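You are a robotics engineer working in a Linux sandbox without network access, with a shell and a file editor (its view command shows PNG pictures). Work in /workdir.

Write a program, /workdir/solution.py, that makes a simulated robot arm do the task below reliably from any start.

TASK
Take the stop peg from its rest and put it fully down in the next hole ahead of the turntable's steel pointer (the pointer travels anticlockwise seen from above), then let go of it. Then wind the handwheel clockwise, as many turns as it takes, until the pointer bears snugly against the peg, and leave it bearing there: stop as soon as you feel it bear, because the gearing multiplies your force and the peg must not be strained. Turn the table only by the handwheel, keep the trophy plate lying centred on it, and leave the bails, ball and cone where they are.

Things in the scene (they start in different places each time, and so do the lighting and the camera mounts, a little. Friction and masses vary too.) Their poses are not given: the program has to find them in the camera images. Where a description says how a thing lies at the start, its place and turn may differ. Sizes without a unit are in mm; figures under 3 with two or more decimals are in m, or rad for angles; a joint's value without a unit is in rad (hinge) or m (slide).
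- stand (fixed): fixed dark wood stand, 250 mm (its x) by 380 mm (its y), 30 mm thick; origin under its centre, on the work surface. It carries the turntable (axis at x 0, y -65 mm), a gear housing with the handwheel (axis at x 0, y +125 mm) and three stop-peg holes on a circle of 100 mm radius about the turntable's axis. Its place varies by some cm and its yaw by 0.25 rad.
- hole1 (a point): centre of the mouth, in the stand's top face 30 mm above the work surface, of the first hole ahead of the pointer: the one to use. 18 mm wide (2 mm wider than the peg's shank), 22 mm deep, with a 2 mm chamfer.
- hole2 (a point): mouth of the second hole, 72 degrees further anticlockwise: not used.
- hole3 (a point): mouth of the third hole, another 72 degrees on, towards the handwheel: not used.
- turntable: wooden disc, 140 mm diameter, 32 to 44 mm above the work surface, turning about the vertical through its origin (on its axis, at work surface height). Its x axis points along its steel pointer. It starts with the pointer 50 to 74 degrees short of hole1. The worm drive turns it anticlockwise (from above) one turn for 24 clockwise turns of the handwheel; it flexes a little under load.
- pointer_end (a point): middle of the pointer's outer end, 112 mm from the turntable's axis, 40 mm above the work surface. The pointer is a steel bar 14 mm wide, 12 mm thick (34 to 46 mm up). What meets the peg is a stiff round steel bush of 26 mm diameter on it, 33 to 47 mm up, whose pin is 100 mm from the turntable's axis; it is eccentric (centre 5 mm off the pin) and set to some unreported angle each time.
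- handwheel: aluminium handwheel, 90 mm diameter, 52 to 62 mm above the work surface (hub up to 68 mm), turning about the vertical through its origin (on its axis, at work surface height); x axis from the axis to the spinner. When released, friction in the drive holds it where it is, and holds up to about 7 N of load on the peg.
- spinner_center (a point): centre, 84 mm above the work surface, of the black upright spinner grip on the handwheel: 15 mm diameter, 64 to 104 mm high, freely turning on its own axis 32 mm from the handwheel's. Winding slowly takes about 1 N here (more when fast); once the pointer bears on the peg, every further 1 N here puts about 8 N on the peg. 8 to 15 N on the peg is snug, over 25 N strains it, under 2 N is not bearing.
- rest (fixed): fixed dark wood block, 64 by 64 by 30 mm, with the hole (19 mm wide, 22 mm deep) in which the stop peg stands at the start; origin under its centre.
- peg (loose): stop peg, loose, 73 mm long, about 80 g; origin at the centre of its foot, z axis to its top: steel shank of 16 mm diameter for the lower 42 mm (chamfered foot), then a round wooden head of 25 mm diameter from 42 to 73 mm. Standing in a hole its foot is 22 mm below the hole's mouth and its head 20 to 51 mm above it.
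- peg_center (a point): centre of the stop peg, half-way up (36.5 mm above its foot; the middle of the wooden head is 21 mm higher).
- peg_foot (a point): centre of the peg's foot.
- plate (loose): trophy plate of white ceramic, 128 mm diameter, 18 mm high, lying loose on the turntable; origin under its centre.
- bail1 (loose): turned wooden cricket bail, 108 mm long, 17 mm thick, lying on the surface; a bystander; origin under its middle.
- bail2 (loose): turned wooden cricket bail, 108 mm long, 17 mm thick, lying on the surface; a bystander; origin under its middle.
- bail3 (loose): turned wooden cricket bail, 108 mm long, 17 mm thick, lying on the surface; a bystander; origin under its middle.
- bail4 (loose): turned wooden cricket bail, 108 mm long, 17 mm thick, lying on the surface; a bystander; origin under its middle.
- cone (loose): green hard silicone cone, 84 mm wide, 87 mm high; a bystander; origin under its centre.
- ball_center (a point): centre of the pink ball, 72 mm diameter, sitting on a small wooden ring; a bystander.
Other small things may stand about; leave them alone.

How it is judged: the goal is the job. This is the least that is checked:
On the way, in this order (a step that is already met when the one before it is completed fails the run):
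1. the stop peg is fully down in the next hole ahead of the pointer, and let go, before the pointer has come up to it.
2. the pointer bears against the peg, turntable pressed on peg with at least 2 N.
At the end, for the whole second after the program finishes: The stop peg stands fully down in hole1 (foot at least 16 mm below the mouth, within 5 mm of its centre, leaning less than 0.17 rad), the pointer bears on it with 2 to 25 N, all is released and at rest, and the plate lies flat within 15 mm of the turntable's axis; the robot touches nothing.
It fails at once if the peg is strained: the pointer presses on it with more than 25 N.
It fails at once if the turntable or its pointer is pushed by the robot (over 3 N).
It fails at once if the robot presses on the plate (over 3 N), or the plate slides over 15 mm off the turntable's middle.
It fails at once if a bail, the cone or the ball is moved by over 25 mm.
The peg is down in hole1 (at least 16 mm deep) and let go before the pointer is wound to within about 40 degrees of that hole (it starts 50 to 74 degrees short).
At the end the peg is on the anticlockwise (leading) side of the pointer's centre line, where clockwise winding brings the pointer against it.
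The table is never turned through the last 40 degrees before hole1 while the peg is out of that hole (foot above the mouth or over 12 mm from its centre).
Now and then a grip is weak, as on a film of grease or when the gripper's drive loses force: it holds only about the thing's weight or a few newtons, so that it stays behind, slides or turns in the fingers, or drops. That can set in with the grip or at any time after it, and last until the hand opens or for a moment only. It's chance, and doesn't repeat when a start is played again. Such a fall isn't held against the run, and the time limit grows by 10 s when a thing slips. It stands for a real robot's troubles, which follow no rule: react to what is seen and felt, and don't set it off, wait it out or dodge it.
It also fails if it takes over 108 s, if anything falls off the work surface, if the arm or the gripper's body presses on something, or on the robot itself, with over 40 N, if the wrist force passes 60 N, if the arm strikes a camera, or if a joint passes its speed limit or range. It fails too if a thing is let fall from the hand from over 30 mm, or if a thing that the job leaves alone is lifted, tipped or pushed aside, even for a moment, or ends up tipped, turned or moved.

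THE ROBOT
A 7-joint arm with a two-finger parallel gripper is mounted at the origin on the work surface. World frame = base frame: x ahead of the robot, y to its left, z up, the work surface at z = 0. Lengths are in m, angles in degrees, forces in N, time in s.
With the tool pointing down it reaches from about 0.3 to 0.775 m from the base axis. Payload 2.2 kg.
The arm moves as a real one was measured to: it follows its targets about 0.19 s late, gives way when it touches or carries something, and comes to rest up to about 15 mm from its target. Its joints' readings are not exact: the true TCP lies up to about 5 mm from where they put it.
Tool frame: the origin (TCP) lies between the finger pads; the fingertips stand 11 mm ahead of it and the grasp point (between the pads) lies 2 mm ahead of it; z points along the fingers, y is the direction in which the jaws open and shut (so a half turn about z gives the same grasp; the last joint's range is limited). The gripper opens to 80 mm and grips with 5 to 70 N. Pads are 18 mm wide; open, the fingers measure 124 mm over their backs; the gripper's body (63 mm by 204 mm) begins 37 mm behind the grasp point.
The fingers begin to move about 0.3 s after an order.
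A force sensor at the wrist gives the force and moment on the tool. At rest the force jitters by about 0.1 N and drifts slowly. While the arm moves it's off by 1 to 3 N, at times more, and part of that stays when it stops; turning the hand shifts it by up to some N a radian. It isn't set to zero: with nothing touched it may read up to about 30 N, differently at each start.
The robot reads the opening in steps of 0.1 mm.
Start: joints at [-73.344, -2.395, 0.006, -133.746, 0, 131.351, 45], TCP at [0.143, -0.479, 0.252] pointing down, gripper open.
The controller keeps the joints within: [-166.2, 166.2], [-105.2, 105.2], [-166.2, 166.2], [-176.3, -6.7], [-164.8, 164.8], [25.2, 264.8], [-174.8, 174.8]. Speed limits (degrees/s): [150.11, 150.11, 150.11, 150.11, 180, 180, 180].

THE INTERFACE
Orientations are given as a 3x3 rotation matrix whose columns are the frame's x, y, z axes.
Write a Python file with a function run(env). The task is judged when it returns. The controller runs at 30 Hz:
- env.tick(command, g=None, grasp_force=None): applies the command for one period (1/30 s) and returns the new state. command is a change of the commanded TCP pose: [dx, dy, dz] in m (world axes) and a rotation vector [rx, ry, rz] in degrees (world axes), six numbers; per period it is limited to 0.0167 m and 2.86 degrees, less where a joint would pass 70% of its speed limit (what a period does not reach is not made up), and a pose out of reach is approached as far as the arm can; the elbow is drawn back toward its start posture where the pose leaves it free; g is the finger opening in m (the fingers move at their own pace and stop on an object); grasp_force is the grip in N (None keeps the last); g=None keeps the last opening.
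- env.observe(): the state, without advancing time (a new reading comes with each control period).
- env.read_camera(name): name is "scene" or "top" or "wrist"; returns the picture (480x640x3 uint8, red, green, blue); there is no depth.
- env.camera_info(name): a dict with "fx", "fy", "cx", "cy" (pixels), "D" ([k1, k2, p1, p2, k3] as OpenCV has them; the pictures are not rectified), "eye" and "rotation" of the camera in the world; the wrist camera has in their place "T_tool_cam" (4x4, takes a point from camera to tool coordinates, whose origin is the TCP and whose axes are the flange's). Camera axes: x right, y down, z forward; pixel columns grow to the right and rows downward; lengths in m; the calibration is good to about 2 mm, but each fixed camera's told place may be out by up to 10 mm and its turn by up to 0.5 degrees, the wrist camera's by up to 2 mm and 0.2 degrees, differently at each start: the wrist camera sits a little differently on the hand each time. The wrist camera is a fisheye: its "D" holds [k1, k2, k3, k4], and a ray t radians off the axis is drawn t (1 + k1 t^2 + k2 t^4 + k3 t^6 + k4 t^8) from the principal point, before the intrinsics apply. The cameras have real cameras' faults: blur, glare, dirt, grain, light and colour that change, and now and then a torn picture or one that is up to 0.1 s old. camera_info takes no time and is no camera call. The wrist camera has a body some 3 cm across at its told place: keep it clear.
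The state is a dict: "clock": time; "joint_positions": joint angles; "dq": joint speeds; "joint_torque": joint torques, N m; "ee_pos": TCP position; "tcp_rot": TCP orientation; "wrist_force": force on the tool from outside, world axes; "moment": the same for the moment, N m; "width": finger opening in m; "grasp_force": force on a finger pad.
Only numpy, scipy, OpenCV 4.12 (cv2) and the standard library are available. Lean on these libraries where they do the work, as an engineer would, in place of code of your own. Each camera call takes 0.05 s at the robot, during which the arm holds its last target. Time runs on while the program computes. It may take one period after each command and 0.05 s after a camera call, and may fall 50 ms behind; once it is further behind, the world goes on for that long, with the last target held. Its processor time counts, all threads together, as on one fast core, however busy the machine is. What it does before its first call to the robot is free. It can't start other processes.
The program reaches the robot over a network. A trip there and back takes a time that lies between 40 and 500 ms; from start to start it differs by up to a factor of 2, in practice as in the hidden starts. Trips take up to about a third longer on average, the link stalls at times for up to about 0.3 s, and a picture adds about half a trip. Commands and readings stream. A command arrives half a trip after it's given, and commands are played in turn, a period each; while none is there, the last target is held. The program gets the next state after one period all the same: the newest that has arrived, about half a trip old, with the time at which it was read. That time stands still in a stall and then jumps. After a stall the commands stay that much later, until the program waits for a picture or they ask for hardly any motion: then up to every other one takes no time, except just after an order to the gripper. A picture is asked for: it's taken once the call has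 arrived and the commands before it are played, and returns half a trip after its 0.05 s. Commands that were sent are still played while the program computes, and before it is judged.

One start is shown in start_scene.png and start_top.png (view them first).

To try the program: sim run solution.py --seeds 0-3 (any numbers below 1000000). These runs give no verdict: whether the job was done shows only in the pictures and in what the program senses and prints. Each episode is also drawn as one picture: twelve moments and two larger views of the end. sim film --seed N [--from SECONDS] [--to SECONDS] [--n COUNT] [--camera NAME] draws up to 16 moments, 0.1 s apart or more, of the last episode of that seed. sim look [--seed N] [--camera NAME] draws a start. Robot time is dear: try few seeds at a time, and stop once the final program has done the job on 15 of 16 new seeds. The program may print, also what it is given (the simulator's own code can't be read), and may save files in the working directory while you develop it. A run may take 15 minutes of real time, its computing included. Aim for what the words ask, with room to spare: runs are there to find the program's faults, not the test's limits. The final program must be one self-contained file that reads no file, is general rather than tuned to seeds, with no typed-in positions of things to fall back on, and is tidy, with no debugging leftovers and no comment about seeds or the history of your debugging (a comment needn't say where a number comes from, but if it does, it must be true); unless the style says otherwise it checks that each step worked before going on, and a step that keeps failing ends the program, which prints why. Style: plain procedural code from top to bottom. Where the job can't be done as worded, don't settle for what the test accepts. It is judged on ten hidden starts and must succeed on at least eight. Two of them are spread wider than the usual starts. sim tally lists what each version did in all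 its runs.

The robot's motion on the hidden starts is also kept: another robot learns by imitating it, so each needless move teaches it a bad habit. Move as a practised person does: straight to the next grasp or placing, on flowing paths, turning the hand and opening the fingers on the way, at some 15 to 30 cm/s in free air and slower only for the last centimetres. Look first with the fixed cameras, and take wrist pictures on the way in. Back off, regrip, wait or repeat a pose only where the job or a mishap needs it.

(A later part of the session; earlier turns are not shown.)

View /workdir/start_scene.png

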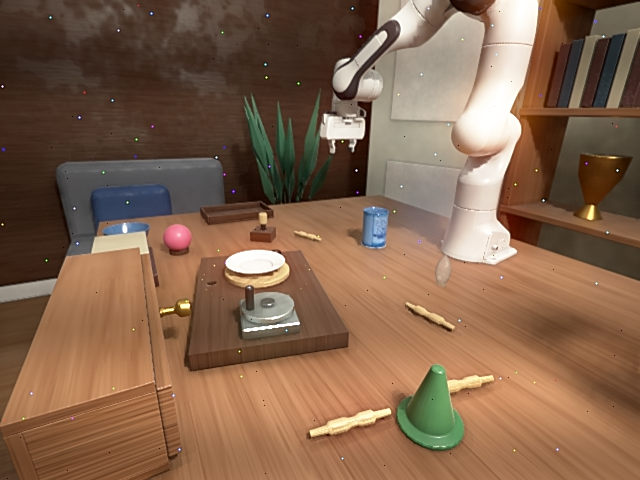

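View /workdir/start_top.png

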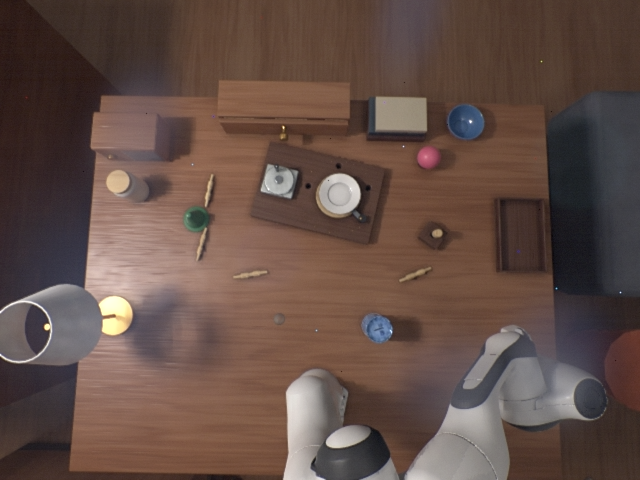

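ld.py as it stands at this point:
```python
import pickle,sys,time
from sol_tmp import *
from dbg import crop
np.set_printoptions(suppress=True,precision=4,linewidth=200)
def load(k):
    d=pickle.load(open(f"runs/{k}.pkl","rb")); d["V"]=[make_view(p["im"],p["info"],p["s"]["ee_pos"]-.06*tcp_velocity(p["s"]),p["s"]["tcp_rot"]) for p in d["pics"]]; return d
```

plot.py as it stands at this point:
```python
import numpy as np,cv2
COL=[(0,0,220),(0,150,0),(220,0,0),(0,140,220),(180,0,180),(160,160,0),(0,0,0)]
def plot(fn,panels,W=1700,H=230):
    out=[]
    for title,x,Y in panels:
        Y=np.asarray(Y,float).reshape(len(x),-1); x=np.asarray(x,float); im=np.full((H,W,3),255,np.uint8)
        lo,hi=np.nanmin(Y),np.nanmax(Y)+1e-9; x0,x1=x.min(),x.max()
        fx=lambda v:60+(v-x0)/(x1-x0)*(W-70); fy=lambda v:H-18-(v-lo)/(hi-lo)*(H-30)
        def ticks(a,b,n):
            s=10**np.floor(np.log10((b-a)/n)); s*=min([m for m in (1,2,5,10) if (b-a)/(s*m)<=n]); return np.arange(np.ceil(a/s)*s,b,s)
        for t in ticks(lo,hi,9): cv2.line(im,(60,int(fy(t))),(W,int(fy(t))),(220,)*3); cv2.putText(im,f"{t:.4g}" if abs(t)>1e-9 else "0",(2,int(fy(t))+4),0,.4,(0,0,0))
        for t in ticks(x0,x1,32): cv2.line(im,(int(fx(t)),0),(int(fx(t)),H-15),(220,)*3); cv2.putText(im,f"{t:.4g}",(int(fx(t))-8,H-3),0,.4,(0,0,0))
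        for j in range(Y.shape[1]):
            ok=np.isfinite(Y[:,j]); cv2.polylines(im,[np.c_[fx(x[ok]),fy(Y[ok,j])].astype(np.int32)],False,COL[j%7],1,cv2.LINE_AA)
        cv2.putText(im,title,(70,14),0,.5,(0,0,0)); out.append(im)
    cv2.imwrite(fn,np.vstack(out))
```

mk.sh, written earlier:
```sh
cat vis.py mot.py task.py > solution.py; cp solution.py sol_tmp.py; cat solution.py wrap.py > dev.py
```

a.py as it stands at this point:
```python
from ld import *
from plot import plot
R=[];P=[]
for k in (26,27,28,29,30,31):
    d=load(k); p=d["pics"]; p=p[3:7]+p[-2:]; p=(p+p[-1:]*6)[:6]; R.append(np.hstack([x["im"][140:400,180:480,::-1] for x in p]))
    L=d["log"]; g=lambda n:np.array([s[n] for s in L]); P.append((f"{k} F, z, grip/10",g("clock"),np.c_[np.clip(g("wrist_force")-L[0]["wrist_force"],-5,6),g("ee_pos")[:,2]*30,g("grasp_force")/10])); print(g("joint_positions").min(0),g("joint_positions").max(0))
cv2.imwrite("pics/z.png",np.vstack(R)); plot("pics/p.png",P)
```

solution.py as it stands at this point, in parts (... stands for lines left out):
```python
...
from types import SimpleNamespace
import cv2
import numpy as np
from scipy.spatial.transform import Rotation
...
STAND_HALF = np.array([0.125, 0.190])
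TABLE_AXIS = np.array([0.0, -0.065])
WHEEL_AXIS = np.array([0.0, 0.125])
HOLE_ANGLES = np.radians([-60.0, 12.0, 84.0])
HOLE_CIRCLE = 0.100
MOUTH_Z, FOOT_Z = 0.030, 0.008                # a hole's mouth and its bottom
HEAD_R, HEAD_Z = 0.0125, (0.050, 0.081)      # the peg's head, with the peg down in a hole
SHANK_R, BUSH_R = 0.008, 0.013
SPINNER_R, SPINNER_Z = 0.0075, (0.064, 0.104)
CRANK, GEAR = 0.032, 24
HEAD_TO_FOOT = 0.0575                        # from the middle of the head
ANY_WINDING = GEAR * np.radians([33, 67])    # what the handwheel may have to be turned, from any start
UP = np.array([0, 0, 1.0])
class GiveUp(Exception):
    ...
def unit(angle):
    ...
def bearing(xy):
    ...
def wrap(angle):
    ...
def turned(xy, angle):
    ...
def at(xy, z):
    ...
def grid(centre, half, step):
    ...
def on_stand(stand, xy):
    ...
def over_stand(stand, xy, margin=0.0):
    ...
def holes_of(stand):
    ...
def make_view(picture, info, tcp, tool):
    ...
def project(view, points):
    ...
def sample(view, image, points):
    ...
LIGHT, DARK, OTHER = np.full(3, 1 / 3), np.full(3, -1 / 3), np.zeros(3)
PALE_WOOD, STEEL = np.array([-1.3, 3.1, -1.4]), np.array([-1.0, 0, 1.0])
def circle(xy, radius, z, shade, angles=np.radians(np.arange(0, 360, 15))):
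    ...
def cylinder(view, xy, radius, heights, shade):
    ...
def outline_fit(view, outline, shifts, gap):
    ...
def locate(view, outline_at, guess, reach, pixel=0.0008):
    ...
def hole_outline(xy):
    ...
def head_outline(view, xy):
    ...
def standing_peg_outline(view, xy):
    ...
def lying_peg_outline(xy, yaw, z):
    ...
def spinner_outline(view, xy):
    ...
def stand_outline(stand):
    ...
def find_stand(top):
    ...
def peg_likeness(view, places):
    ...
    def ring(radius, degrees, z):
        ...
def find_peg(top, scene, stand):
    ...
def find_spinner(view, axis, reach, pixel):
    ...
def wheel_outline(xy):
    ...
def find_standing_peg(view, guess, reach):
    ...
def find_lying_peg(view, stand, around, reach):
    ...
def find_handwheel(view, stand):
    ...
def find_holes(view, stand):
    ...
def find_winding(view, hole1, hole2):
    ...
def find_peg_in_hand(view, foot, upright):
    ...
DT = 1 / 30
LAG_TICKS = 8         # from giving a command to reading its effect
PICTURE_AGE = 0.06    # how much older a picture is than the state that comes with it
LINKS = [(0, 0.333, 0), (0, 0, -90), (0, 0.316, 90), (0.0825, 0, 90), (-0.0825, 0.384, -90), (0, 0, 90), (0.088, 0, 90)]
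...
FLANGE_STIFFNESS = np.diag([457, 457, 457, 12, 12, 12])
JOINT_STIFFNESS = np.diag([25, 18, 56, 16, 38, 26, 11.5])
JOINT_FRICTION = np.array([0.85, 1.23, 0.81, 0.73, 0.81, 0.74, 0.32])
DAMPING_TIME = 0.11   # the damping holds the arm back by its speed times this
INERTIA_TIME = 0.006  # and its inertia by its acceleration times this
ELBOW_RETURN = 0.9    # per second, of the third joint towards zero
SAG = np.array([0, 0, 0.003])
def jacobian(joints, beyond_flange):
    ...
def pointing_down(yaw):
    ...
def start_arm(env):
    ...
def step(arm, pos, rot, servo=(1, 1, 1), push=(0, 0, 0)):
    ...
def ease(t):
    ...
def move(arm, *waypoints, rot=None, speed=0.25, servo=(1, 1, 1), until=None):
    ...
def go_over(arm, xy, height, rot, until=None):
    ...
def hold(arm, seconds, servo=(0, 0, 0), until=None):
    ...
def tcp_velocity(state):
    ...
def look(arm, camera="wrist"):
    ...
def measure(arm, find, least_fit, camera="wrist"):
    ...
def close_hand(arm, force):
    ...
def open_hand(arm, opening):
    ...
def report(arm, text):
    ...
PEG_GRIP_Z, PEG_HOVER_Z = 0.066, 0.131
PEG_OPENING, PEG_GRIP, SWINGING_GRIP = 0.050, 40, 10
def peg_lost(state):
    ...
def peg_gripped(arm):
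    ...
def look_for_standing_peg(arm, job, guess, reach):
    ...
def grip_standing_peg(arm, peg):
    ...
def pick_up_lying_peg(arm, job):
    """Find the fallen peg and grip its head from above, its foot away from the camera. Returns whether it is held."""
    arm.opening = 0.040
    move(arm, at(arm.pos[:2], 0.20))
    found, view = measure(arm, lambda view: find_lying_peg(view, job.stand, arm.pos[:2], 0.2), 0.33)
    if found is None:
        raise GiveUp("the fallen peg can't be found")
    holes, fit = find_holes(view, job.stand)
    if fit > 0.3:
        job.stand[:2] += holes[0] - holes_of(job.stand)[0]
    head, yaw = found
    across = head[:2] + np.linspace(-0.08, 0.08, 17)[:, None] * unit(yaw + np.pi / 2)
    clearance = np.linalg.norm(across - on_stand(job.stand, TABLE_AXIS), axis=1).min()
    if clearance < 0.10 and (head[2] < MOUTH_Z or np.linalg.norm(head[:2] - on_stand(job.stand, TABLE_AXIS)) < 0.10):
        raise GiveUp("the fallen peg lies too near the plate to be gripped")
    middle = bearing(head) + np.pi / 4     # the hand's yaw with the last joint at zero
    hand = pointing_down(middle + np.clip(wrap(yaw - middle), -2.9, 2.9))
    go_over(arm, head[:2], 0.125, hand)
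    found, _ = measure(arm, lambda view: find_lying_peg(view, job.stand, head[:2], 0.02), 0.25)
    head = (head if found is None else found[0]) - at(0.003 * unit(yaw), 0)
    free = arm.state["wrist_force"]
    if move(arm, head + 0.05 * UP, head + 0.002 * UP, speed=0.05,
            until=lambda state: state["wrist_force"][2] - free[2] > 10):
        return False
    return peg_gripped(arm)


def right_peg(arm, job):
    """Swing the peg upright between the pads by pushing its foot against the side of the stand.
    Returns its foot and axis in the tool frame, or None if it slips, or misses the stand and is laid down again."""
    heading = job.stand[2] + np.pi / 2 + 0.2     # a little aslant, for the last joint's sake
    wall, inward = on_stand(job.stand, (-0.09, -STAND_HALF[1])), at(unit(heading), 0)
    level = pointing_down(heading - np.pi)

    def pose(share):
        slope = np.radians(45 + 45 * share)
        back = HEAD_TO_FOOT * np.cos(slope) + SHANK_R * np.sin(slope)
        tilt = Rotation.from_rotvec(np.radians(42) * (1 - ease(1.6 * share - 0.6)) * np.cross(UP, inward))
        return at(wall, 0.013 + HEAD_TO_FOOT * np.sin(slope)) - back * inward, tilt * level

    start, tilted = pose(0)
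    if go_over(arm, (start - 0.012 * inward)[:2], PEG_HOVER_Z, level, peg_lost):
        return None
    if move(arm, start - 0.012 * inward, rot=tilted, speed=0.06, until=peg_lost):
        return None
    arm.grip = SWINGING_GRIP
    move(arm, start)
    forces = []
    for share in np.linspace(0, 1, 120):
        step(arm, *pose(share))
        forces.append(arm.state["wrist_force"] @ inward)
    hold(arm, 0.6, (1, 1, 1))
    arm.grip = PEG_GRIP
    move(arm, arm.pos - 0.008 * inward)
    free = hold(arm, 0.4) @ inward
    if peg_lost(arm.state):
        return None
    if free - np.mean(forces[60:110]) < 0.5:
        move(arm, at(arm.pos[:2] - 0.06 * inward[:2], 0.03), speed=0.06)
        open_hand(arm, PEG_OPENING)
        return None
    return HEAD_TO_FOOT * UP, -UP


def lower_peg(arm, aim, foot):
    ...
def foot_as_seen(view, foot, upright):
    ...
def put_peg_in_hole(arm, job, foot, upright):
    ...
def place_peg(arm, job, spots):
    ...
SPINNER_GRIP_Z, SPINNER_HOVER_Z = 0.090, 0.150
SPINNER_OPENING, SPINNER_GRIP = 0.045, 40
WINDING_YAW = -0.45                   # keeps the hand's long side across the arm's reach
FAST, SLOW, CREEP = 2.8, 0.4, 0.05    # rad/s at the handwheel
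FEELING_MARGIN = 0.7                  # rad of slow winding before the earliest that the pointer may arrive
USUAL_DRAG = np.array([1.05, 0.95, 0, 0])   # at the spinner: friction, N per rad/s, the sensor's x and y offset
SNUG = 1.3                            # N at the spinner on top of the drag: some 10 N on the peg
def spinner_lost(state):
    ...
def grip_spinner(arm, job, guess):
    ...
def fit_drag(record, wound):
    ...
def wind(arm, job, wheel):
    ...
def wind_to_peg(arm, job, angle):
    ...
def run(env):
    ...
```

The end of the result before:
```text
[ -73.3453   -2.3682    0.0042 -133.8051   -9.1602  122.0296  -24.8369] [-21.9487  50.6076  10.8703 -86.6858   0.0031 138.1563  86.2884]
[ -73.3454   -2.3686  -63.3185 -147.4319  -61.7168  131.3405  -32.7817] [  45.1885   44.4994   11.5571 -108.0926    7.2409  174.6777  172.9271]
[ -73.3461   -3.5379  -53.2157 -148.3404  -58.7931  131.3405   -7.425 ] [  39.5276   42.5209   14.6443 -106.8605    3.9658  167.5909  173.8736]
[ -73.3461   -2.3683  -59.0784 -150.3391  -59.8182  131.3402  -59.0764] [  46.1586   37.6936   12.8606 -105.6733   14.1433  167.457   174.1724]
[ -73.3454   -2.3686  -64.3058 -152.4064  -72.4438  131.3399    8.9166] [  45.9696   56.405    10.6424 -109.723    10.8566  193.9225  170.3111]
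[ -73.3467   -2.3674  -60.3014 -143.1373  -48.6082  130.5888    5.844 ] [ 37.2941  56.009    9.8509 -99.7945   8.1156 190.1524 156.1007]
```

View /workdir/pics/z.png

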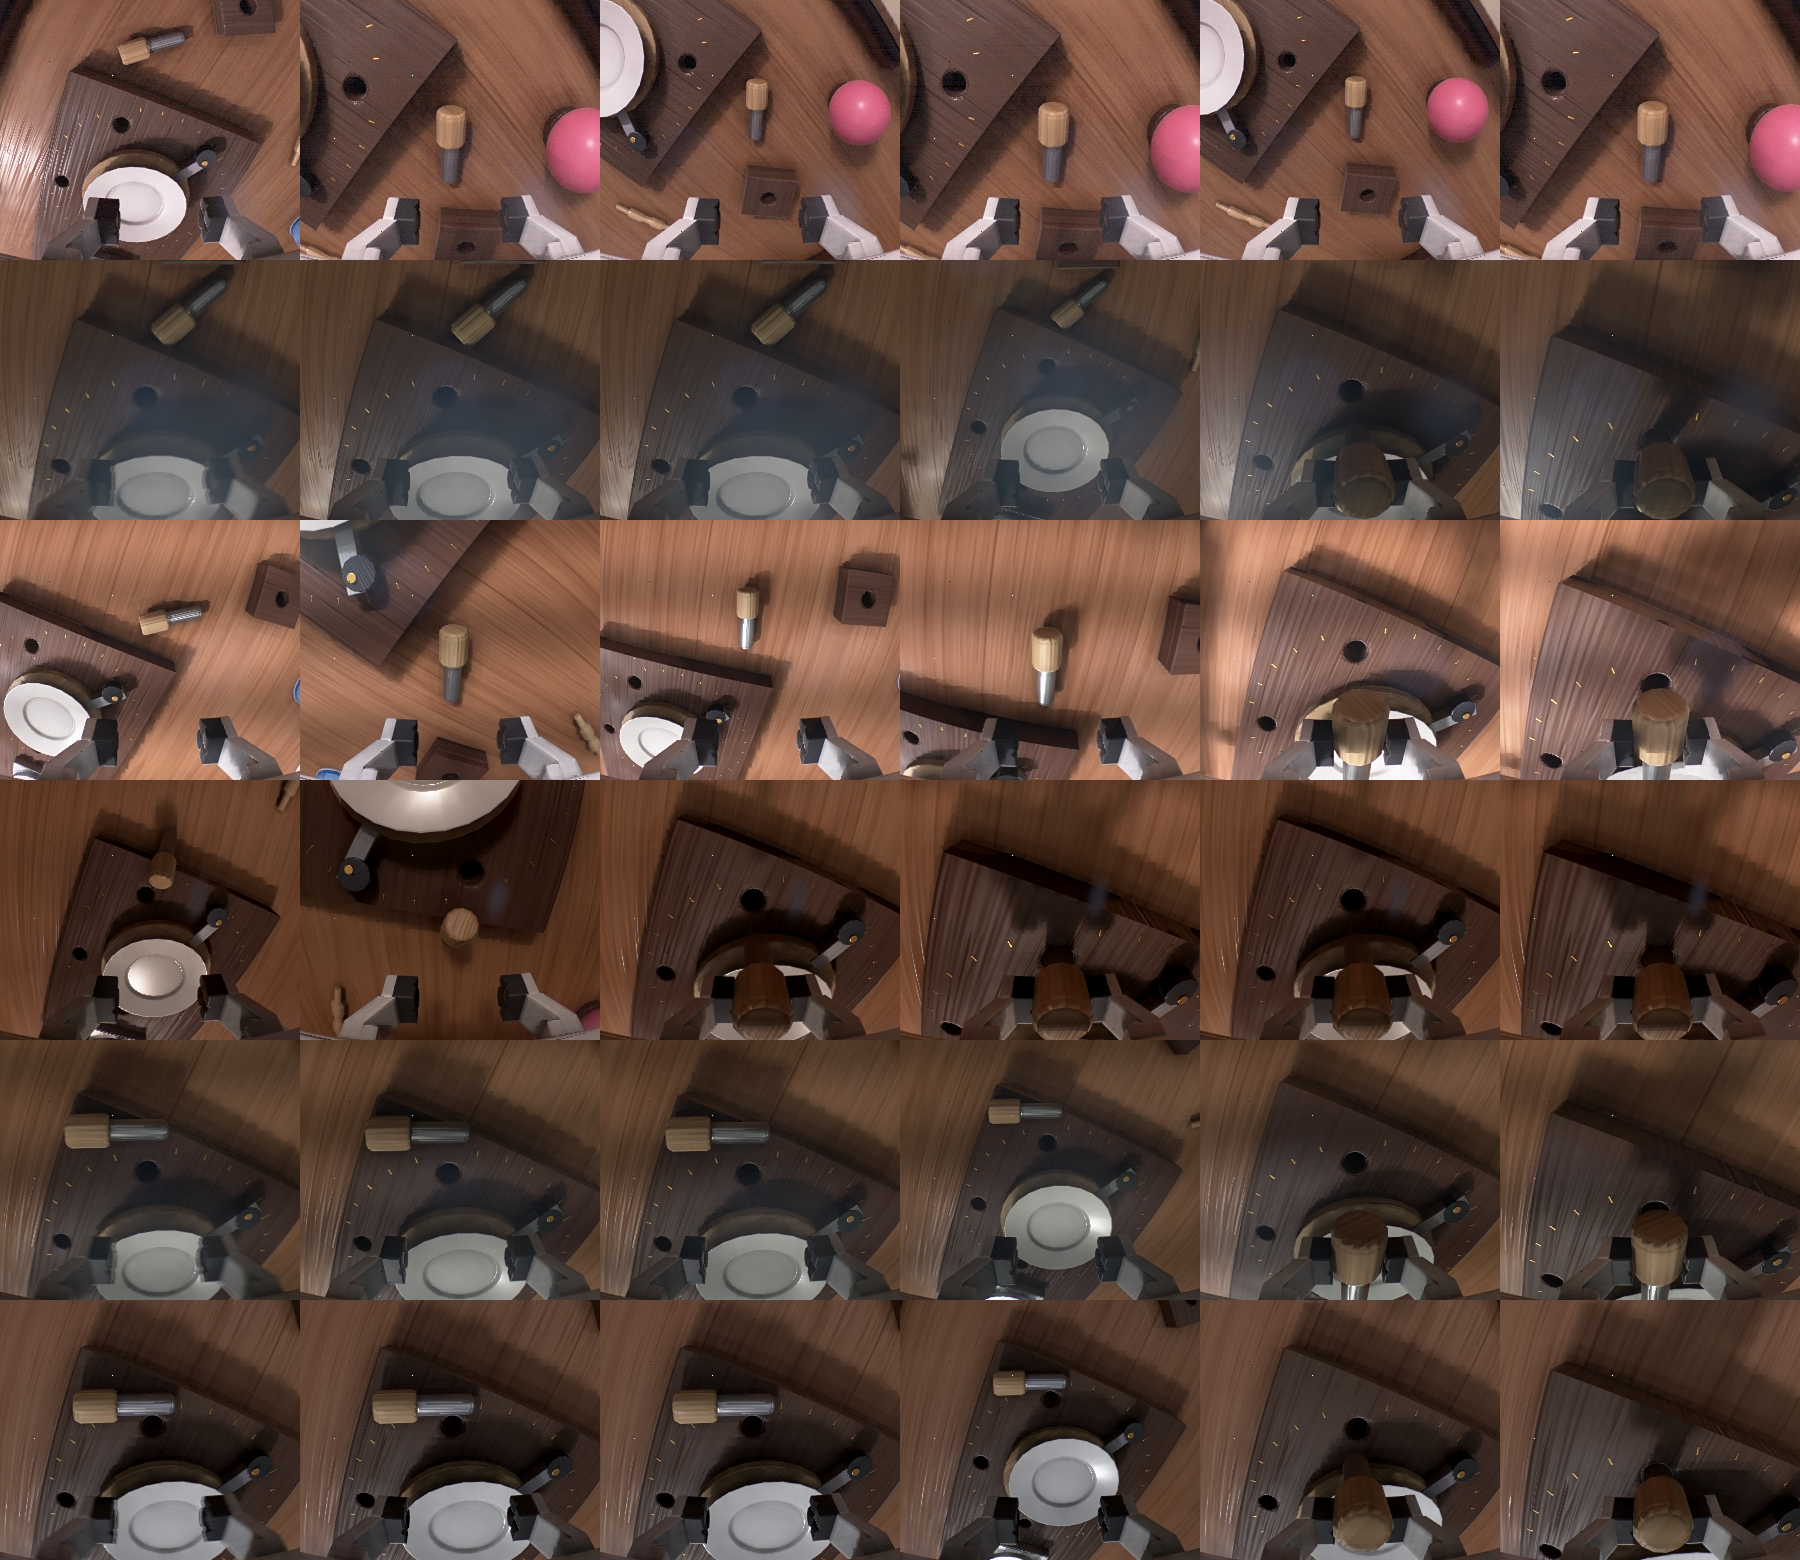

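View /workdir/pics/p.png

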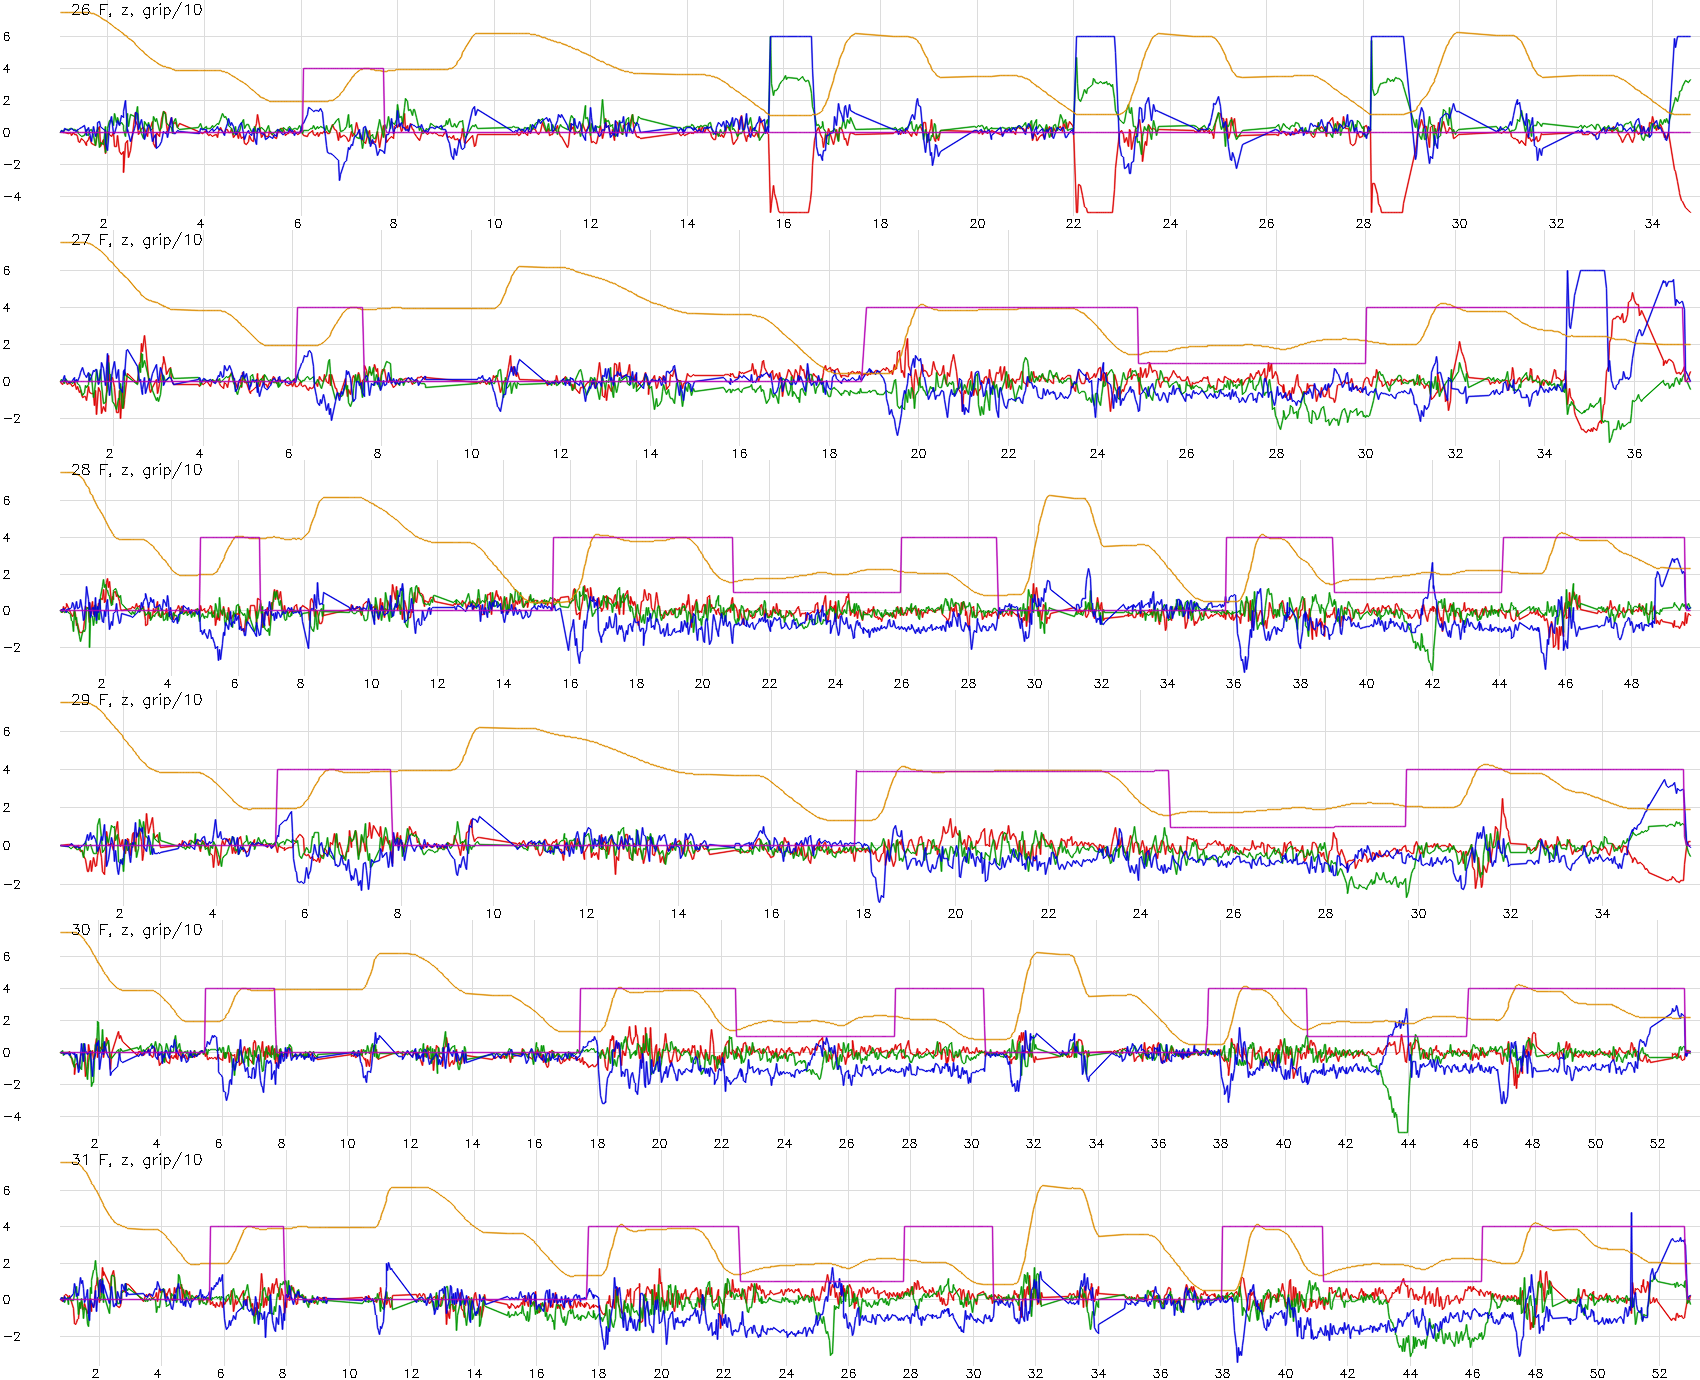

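```bash
cd /workdir; cat > a.py <<'E'
from ld import *
from plot import plot
P=[]
for k,a,b in ((28,19,27),(28,37,45),(30,39,47),(31,21,29),(31,39.5,47),(24,22,29)):
    d=load(k); L=d["log"]; g=lambda n:np.array([s[n] for s in L]); t=g("clock"); m=(t>a)&(t<b); R=g("tcp_rot")
    e=(g("ee_pos")-np.roll(g("des"),8,0))*1e3
    P.append((f"{k} err xyz, tilt/4, Fy*3, q7/10",t[m],np.c_[np.clip(e,-20,20),np.degrees(np.arccos(-R[:,2,2]))/4,3*(g("wrist_force")[:,1]-L[0]["wrist_force"][1]),g("joint_positions")[:,6]/10][m]))
plot("pics/p.png",P)
E
python3 a.py
```

View /workdir/pics/p.png

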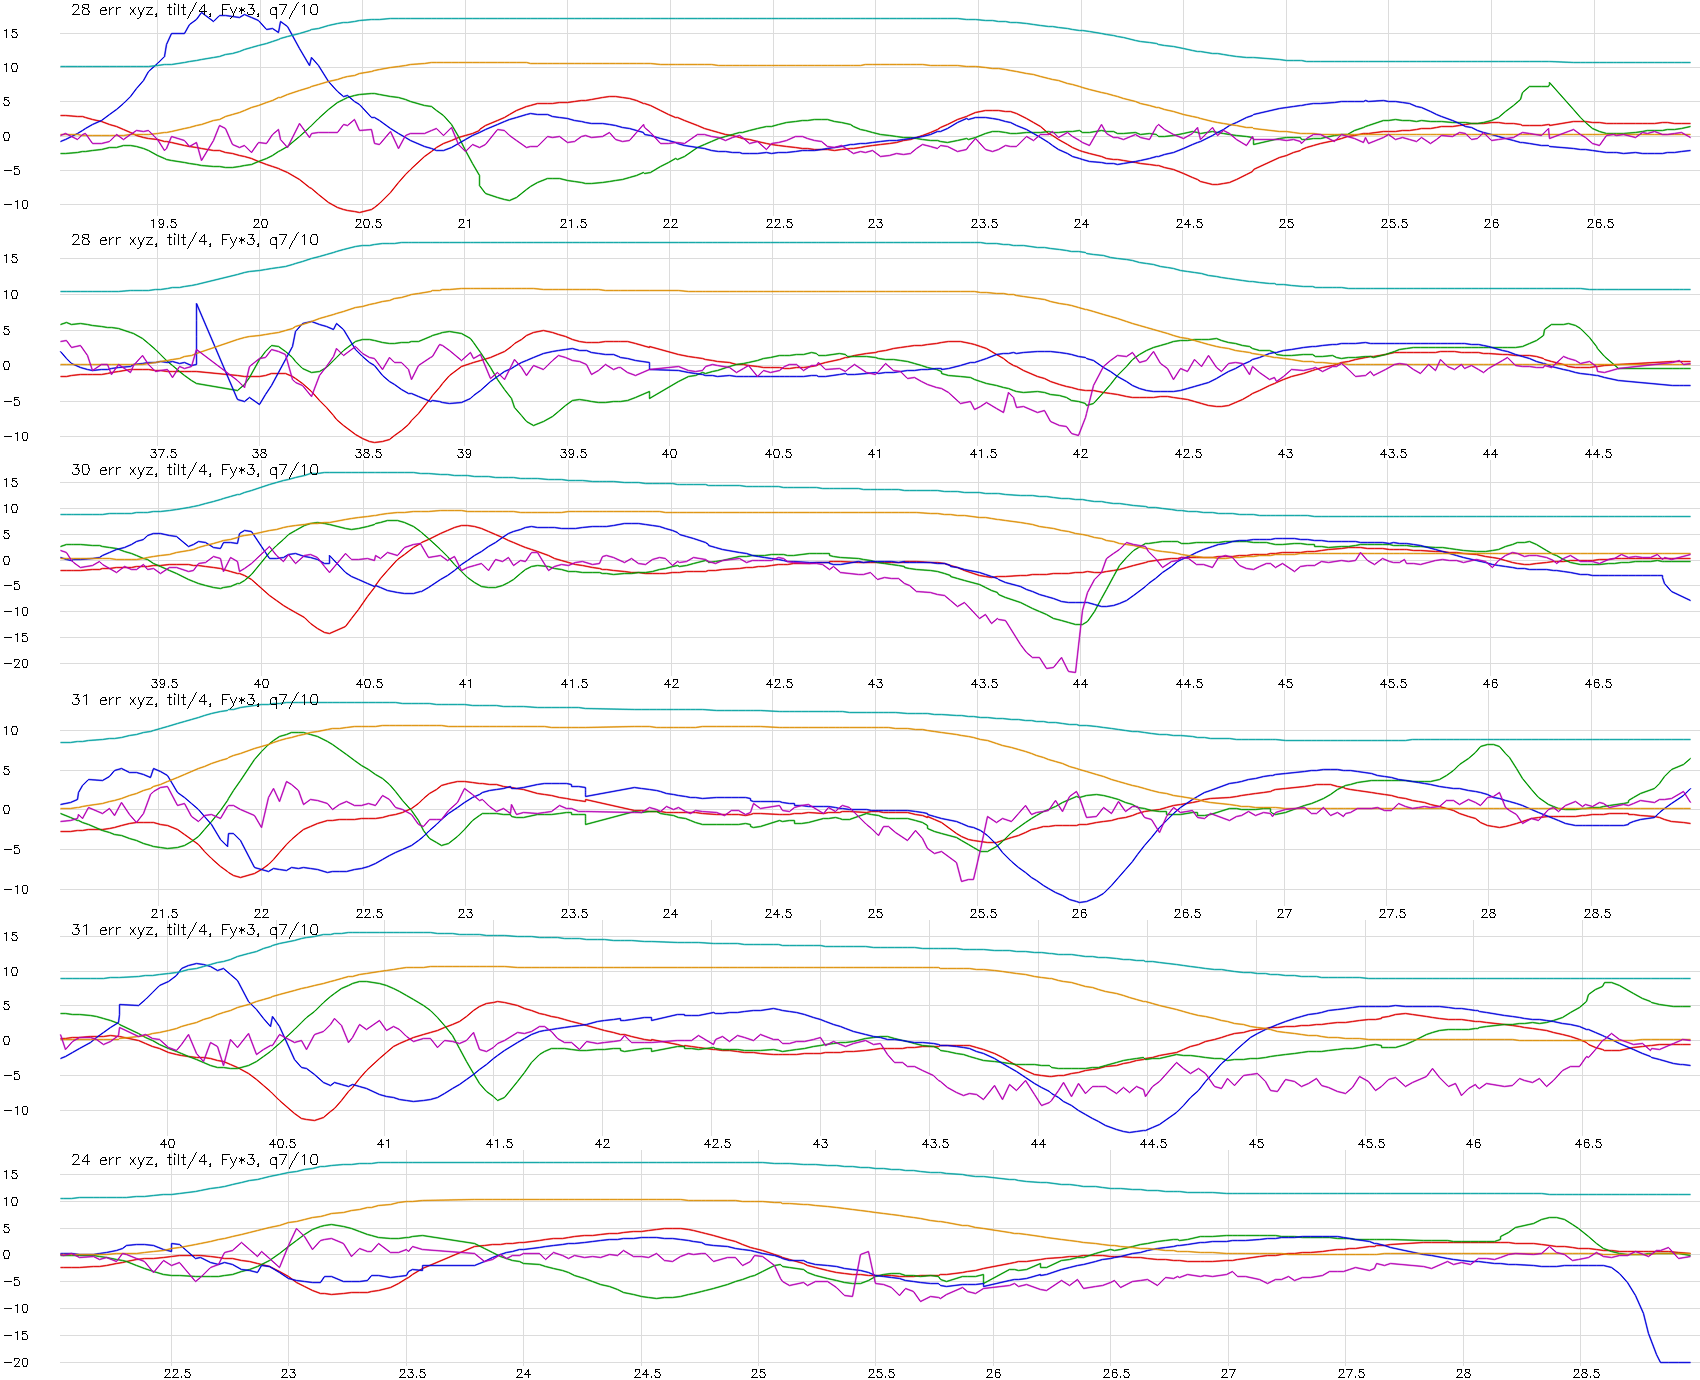

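```bash
cd /workdir; python3 - <<'E'
s=open("task.py").read()
a=s.index("    def pose(share):"); b=s.index("    hold(arm, 0.6, (1, 1, 1))\n    arm.grip = PEG_GRIP")
s=s[:a]+'''    def pivot(share):
        slope = np.radians(45 + 45 * share)
        back = HEAD_TO_FOOT * np.cos(slope) + SHANK_R * np.sin(slope)
        return at(wall, 0.012 + HEAD_TO_FOOT * np.sin(slope)) - back * inward

    def tilted(share):
        return Rotation.from_rotvec(np.radians(42) * share * np.cross(UP, inward)) * level

    start = pivot(0) - 0.008 * inward
    if go_over(arm, start[:2], PEG_HOVER_Z, level, peg_lost) or move(arm, start, rot=tilted(1), speed=0.05):
        return None
    arm.grip = SWINGING_GRIP
    move(arm, pivot(0))
    for share in np.linspace(0, 1, 75):
        step(arm, pivot(share), tilted(1))
    forces = []
    for share in ease(np.linspace(1, 0, 90)):
        step(arm, pivot(1), tilted(share))
        forces.append(arm.state["wrist_force"] @ inward)
'''+s[b:]
s=s.replace("np.mean(forces[60:110]) < 0.5","np.median(forces[45:]) < 0.6").replace("    if go_over(arm, start[:2], PEG_HOVER_Z, level, peg_lost) or move(arm, start, rot=tilted(1), speed=0.05):\n        return None\n","    if go_over(arm, start[:2], PEG_HOVER_Z, level, peg_lost):\n        return None\n    move(arm, start, rot=tilted(1), speed=0.05)\n")
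s=s.replace('''            until=lambda state: state["wrist_force"][2] - free[2] > 10):
        return False''','''            until=lambda state: state["wrist_force"][2] - free[2] > 8):
        move(arm, head + 0.1 * UP)
        raise GiveUp("something is in the way of gripping the fallen peg")''')
open("task.py","w").write(s)
E
sh mk.sh; cat solution.py drop.py wrap.py > dev.py; sim run dev.py --seeds 16,19,20,22
cat > b.py <<'E'
from ld import *
from plot import plot
R=[];P=[]
for k in sys.argv[1:]:
    d=load(k); p=d["pics"][-2:]; R.append(np.vstack([x["im"][180:420,200:460,::-1] for x in p]))
    L=d["log"]; g=lambda n:np.array([s[n] for s in L]); P.append((f"{k} F, z, grip/10",g("clock"),np.c_[np.clip(g("wrist_force")-L[0]["wrist_force"],-5,6),g("ee_pos")[:,2]*30,g("grasp_force")/10]))
plot("pics/p.png",P); a=cv2.imread("pics/p.png"); r=np.hstack(R); cv2.imwrite("pics/p.png",np.vstack([a,cv2.copyMakeBorder(r,0,0,0,1700-r.shape[1],0)]))
E
python3 b.py 32 33 34 35
```

View /workdir/pics/p.png

```text
seed 16: ran (11.57 s, 0.51 s of it while the program computed)
  peaks (forces smoothed over 0.04 s; joint_speed as a share of its limit): {'wrist_N': 1.79, 'joint_speed': 0.22}
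  printed:
    8.5 s: the peg is not in the fingers
    Stopped: the fallen peg lies too near the plate to be gripped.
    saved 32
seed 19: ran (83.28 s, 2.44 s of it while the program computed)
  peaks (forces smoothed over 0.04 s; joint_speed as a share of its limit): {'wrist_N': 3.9, 'joint_speed': 0.67}
  printed:
    8.6 s: the peg is not in the fingers
    33.6 s: the peg is not in the fingers
    53.7 s: the peg is not in the fingers
    61.8 s: the peg is not in the fingers
    81.6 s: the peg is not in the fingers
    Stopped: the peg keeps slipping from the fingers.
    saved 34
seed 20: ran (93.92 s, 2.37 s of it while the program computed)
  peaks (forces smoothed over 0.04 s; joint_speed as a share of its limit): {'wrist_N': 4.1, 'joint_speed': 0.57}
  printed:
    8.8 s: the peg is not in the fingers
    32.0 s: the peg is not in the fingers
    52.3 s: the peg is not in the fingers
    72.2 s: the peg is not in the fingers
    92.3 s: the peg is not in the fingers
    Stopped: the peg keeps slipping from the fingers.
    saved 35
seed 22: ran (57.31 s, 1.29 s of it while the program computed)
  peaks (forces smoothed over 0.04 s; joint_speed as a share of its limit): {'wrist_N': 4.44, 'joint_speed': 0.43}
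  printed:
    8.6 s: the peg is not in the fingers
    32.2 s: the peg is not in the fingers
    55.3 s: the peg is 22 mm down in the hole
    Done.
    saved 33
seed 16 drawn, picture: /workdir/pics/film_51_16.png
seed 19 drawn, picture: /workdir/pics/film_51_19.png
seed 20 drawn, picture: /workdir/pics/film_51_20.png
seed 22 drawn, picture: /workdir/pics/film_51_22.png
4 run
```

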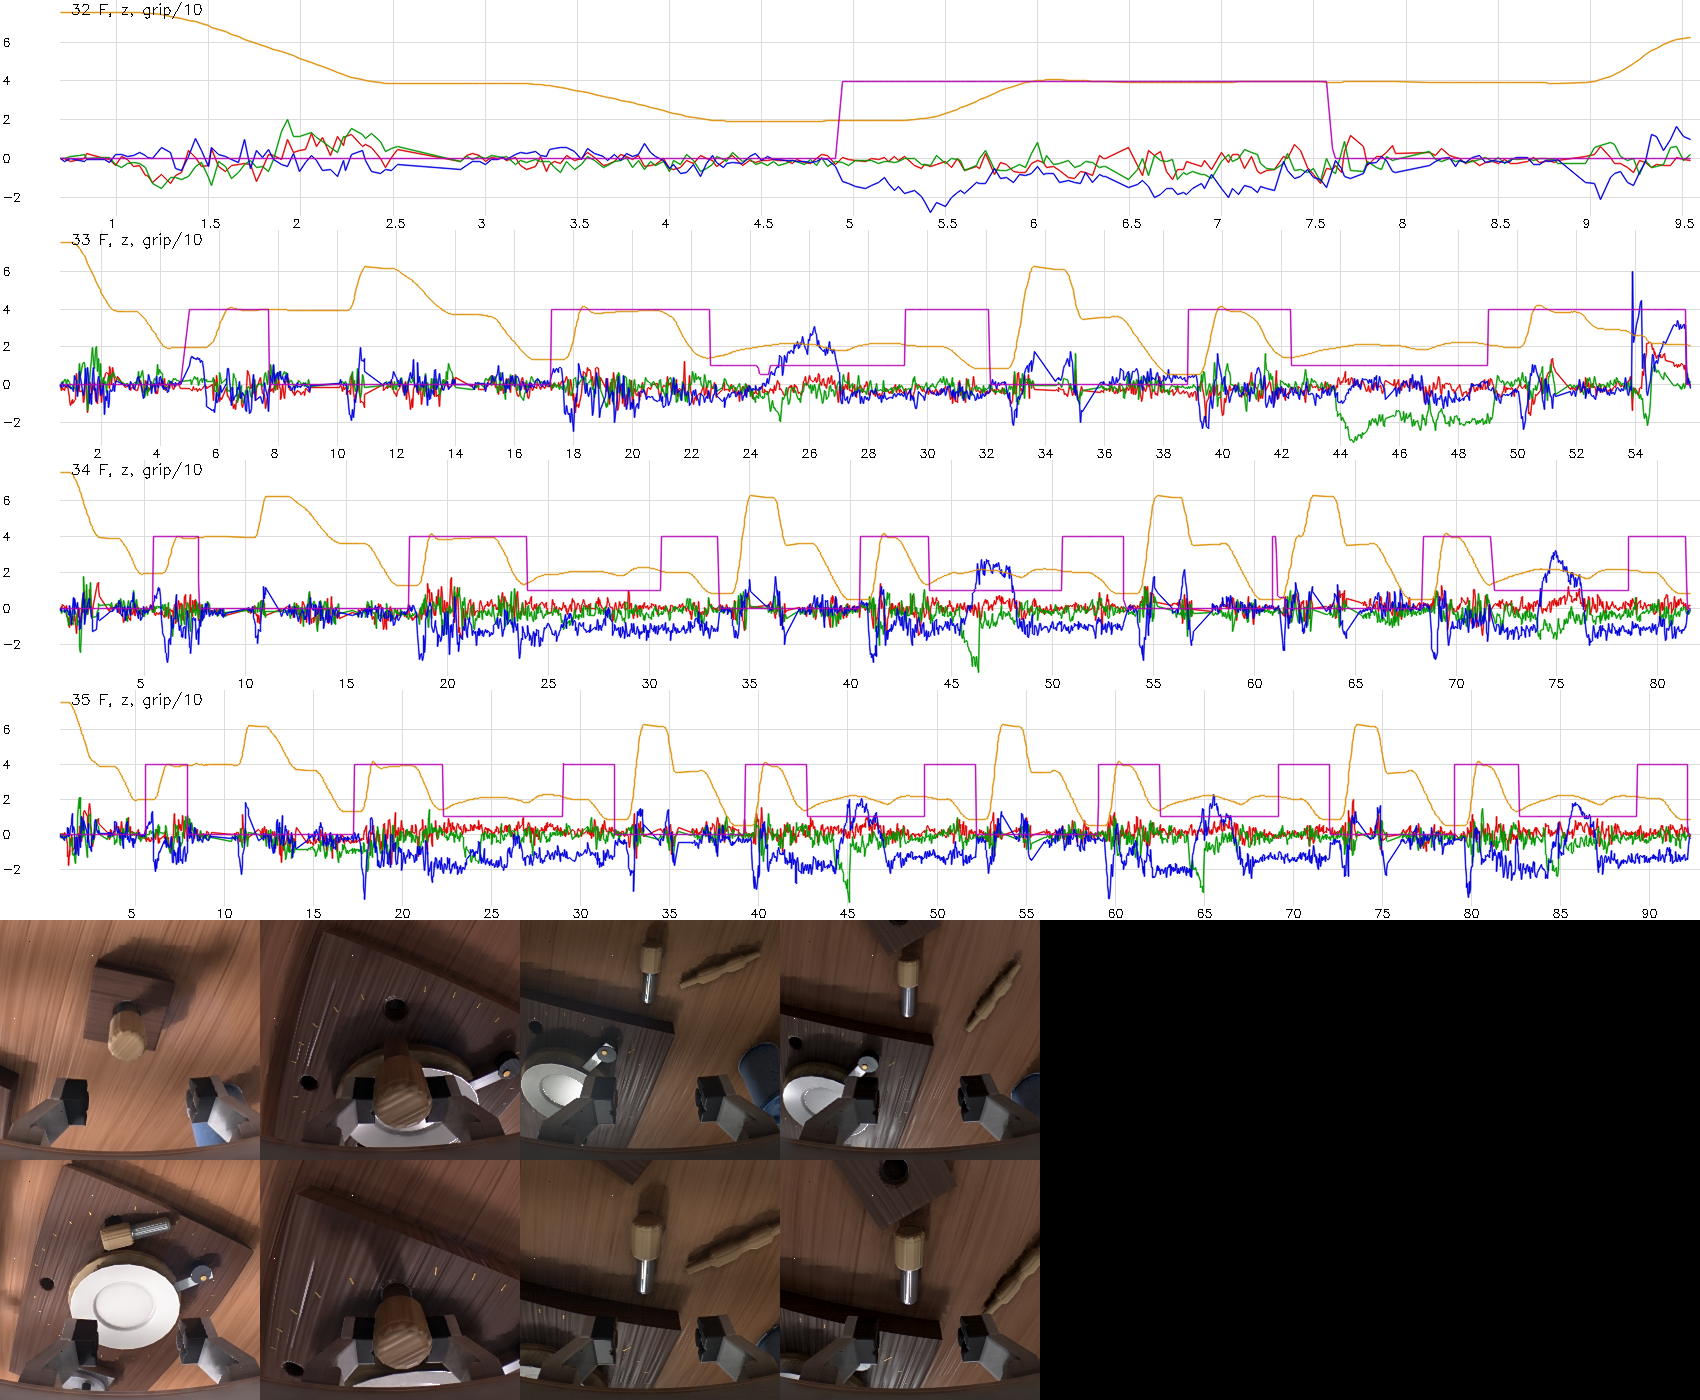

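```bash
cd /workdir; cat > a.py <<'E'
from ld import *
for k,a,b,tp in ((35,42.6,47,36),(33,42.2,46.5,36)):
    d=load(k); L=d["log"]; st,_=find_stand(d["V"][1]); i=[j for j,p in enumerate(d["pics"]) if p["s"]["clock"]<tp-1][-1]
    st[:2]+=find_standing_peg(d["V"][2],d["log"][d["pics"][2]["k"]-1]["des"][:2],.028)[0]-d["log"][d["pics"][2]["k"]-1]["des"][:2]
    h,f=find_holes(d["V"][i],st); print(st,f,h[0]-holes_of(st)[0],bearing(h[1]-h[0])-np.radians(66)); st[:2]+=h[0]-holes_of(st)[0]
    S=[s for s in L if a<s["clock"]<b]; F0=np.mean([s["wrist_force"] for s in S[10:25]],0); M0=np.mean([s["moment"] for s in S[10:25]],0)
    for j in range(0,len(S)-5,6):
        s=S[j+2]; F=np.mean([x["wrist_force"] for x in S[j:j+5]],0)-F0; M=np.mean([x["moment"] for x in S[j:j+5]],0)-M0
        foot=s["ee_pos"]+s["tcp_rot"]@[-.054,0,.005]
        print(s["clock"],((turned(s["ee_pos"][:2]-st[:2],-st[2])+(0,.19))*1e3).round(),round(s["ee_pos"][2]*1e3),"foot",((turned(foot[:2]-st[:2],-st[2])+(0,.19))*1e3).round(),round(foot[2]*1e3),F.round(1),M.round(2),s["width"])
E
python3 a.py
```

```text
[ 0.5291 -0.053   0.01  ] 0.7392877293354632 [ 0.0022 -0.0046] -0.0009014338458162019
42.6833 [-77. -51.] 46 foot [-84. -16.] 6 [-0.1  0.5 -0.2] [ 0.02 -0.   -0.01] 0.023976
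42.8833 [-75. -55.] 49 foot [-82. -19.] 9 [ 0.3  0.2 -0.2] [ 0.   -0.01  0.01] 0.024516
43.0833 [-76. -53.] 53 foot [-84. -17.] 13 [ 0.3 -0.2  0.2] [-0.01  0.   -0.  ] 0.024516
43.3 [-79. -47.] 57 foot [-86. -11.] 17 [-0.4  0.1 -0.1] [0.01 0.   0.  ] 0.024516
43.5083 [-81. -44.] 60 foot [-88.  -8.] 20 [ 0.1  0.3 -0.2] [-0.01  0.   -0.  ] 0.024516
43.6833 [-82. -41.] 62 foot [-89.  -5.] 22 [-0.  -0.  -0.1] [-0.  0. -0.] 0.024516
43.8917 [-83. -37.] 63 foot [-91.  -1.] 23 [ 0.1  0.1 -0.2] [-0.  0. -0.] 0.024516
44.0833 [-84. -34.] 65 foot [-92.   2.] 25 [ 0.1 -0.   0. ] [-0. -0. -0.] 0.024516
44.2667 [-85. -32.] 66 foot [-92.   4.] 26 [ 0.2 -1.1 -0.3] [-0.23 -0.03 -0.01] 0.024516
44.475 [-86. -31.] 68 foot [-93.   5.] 28 [ 0.1 -1.2  0.6] [-0.3  -0.03 -0.03] 0.024516
44.6917 [-86. -28.] 70 foot [-93.   8.] 30 [ 0.  -1.8  1.5] [-0.57 -0.05 -0.05] 0.024516
44.8917 [-86. -26.] 72 foot [-93.  10.] 32 [-0.1 -2.5  2.4] [-0.8  -0.07 -0.07] 0.024516
45.0917 [-86. -24.] 73 foot [-93.  12.] 33 [-0.1 -2.   2.9] [-0.71 -0.07 -0.04] 0.024516
45.2917 [-86. -17.] 73 foot [-93.  19.] 33 [-0.1 -0.3  2.3] [-0.35 -0.06 -0.01] 0.024516
45.5 [-86. -11.] 73 foot [-94.  25.] 33 [ 0.2 -0.5  3.2] [-0.5  -0.09 -0.01] 0.024516
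45.675 [-87.  -8.] 72 foot [-94.  28.] 33 [ 0.1 -0.5  3.5] [-0.54 -0.11  0.  ] 0.024516
45.9083 [-87.  -5.] 71 foot [-94.  32.] 31 [ 0.4 -0.5  3.1] [-0.49 -0.12  0.01] 0.024516
46.05 [-87.  -4.] 70 foot [-95.  32.] 31 [ 0.7 -0.4  3.2] [-0.44 -0.15  0.03] 0.024516
46.2917 [-90.  -5.] 67 foot [-97.  32.] 28 [0.1 0.  2.4] [-0.34 -0.13  0.03] 0.024408
46.5083 [-91.  -6.] 64 foot [-99.  32.] 27 [0.4 0.3 2.6] [-0.38 -0.14  0.02] 0.024408
46.6583 [-91.  -7.] 63 foot [-99.  33.] 27 [ 0.3 -0.1  2.4] [-0.4  -0.15  0.01] 0.024408
46.875 [-91.  -8.] 60 foot [-100.   34.] 28 [-0.  -0.1  1.5] [-0.39 -0.11 -0.02] 0.024408
[ 0.599  -0.0306  0.07  ] 0.6742687172207894 [-0.0037 -0.0071] 0.06820885002735722
42.2917 [-78. -51.] 48 foot [-86. -15.] 8 [-0.  -0.1 -0. ] [-0.01  0.   -0.  ] 0.023976
42.4917 [-77. -53.] 49 foot [-84. -17.] 9 [-0.1 -0.   0. ] [-0.01  0.   -0.  ] 0.024516
42.6917 [-77. -51.] 51 foot [-84. -15.] 11 [-0.  -0.2 -0.1] [-0.01 -0.01  0.  ] 0.024516
42.8917 [-78. -46.] 54 foot [-85. -10.] 14 [0.1 0.2 0.2] [ 0.01  0.   -0.  ] 0.024516
43.0917 [-80. -44.] 57 foot [-87.  -8.] 17 [ 0.1  0.2 -0.3] [-0.01  0.01 -0.  ] 0.024516
43.2917 [-81. -41.] 60 foot [-88.  -5.] 20 [ 0.  -0.  -0.3] [-0.  0. -0.] 0.024516
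43.4917 [-82. -38.] 62 foot [-90.  -2.] 22 [ 0. -0. -0.] [ 0.  0. -0.] 0.024516
43.6833 [-83. -35.] 63 foot [-90.   1.] 24 [ 0.1 -0.1  0.1] [-0.01  0.    0.  ] 0.024516
43.8833 [-84. -32.] 65 foot [-91.   4.] 25 [ 0.3 -1.3 -0.3] [-0.19 -0.03 -0.01] 0.024516
44.0917 [-85. -31.] 67 foot [-92.   5.] 27 [ 0.6 -1.9 -0.5] [-0.34 -0.06 -0.02] 0.024516
44.2833 [-86. -30.] 68 foot [-92.   6.] 28 [ 0.4 -2.6  0. ] [-0.47 -0.1  -0.02] 0.024516
44.4917 [-86. -27.] 70 foot [-92.   9.] 30 [ 0.4 -2.9  0.4] [-0.56 -0.09 -0.05] 0.024516
44.6917 [-87. -24.] 71 foot [-93.  12.] 31 [ 0.3 -2.6  0.4] [-0.52 -0.06 -0.06] 0.024516
44.8833 [-87. -19.] 71 foot [-94.  17.] 31 [ 0.1 -2.4  0.6] [-0.48 -0.05 -0.06] 0.024516
45.0833 [-88. -14.] 70 foot [-94.  22.] 30 [ 0.1 -1.9  0.5] [-0.45 -0.05 -0.05] 0.024516
45.2667 [-89. -10.] 70 foot [-95.  27.] 30 [ 0.2 -1.9  0.5] [-0.44 -0.05 -0.06] 0.024516
45.4833 [-89.  -6.] 70 foot [-96.  30.] 30 [ 0.2 -1.9  0.1] [-0.39 -0.09 -0.03] 0.024516
45.525 [-89.  -6.] 70 foot [-96.  30.] 30 [ 0.5 -1.7 -0.4] [-0.33 -0.11 -0.01] 0.024516
45.8917 [-90.  -6.] 69 foot [-98.  30.] 29 [ 0.4 -1.5  0.1] [-0.35 -0.08 -0.01] 0.024516
46.0917 [-91.  -7.] 68 foot [-99.  30.] 29 [ 0.2 -1.7  0.4] [-0.49 -0.07 -0.03] 0.024516
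46.2833 [-90.  -9.] 66 foot [-99.  30.] 29 [ 0.4 -1.6  0.3] [-0.61 -0.09 -0.03] 0.024516
```

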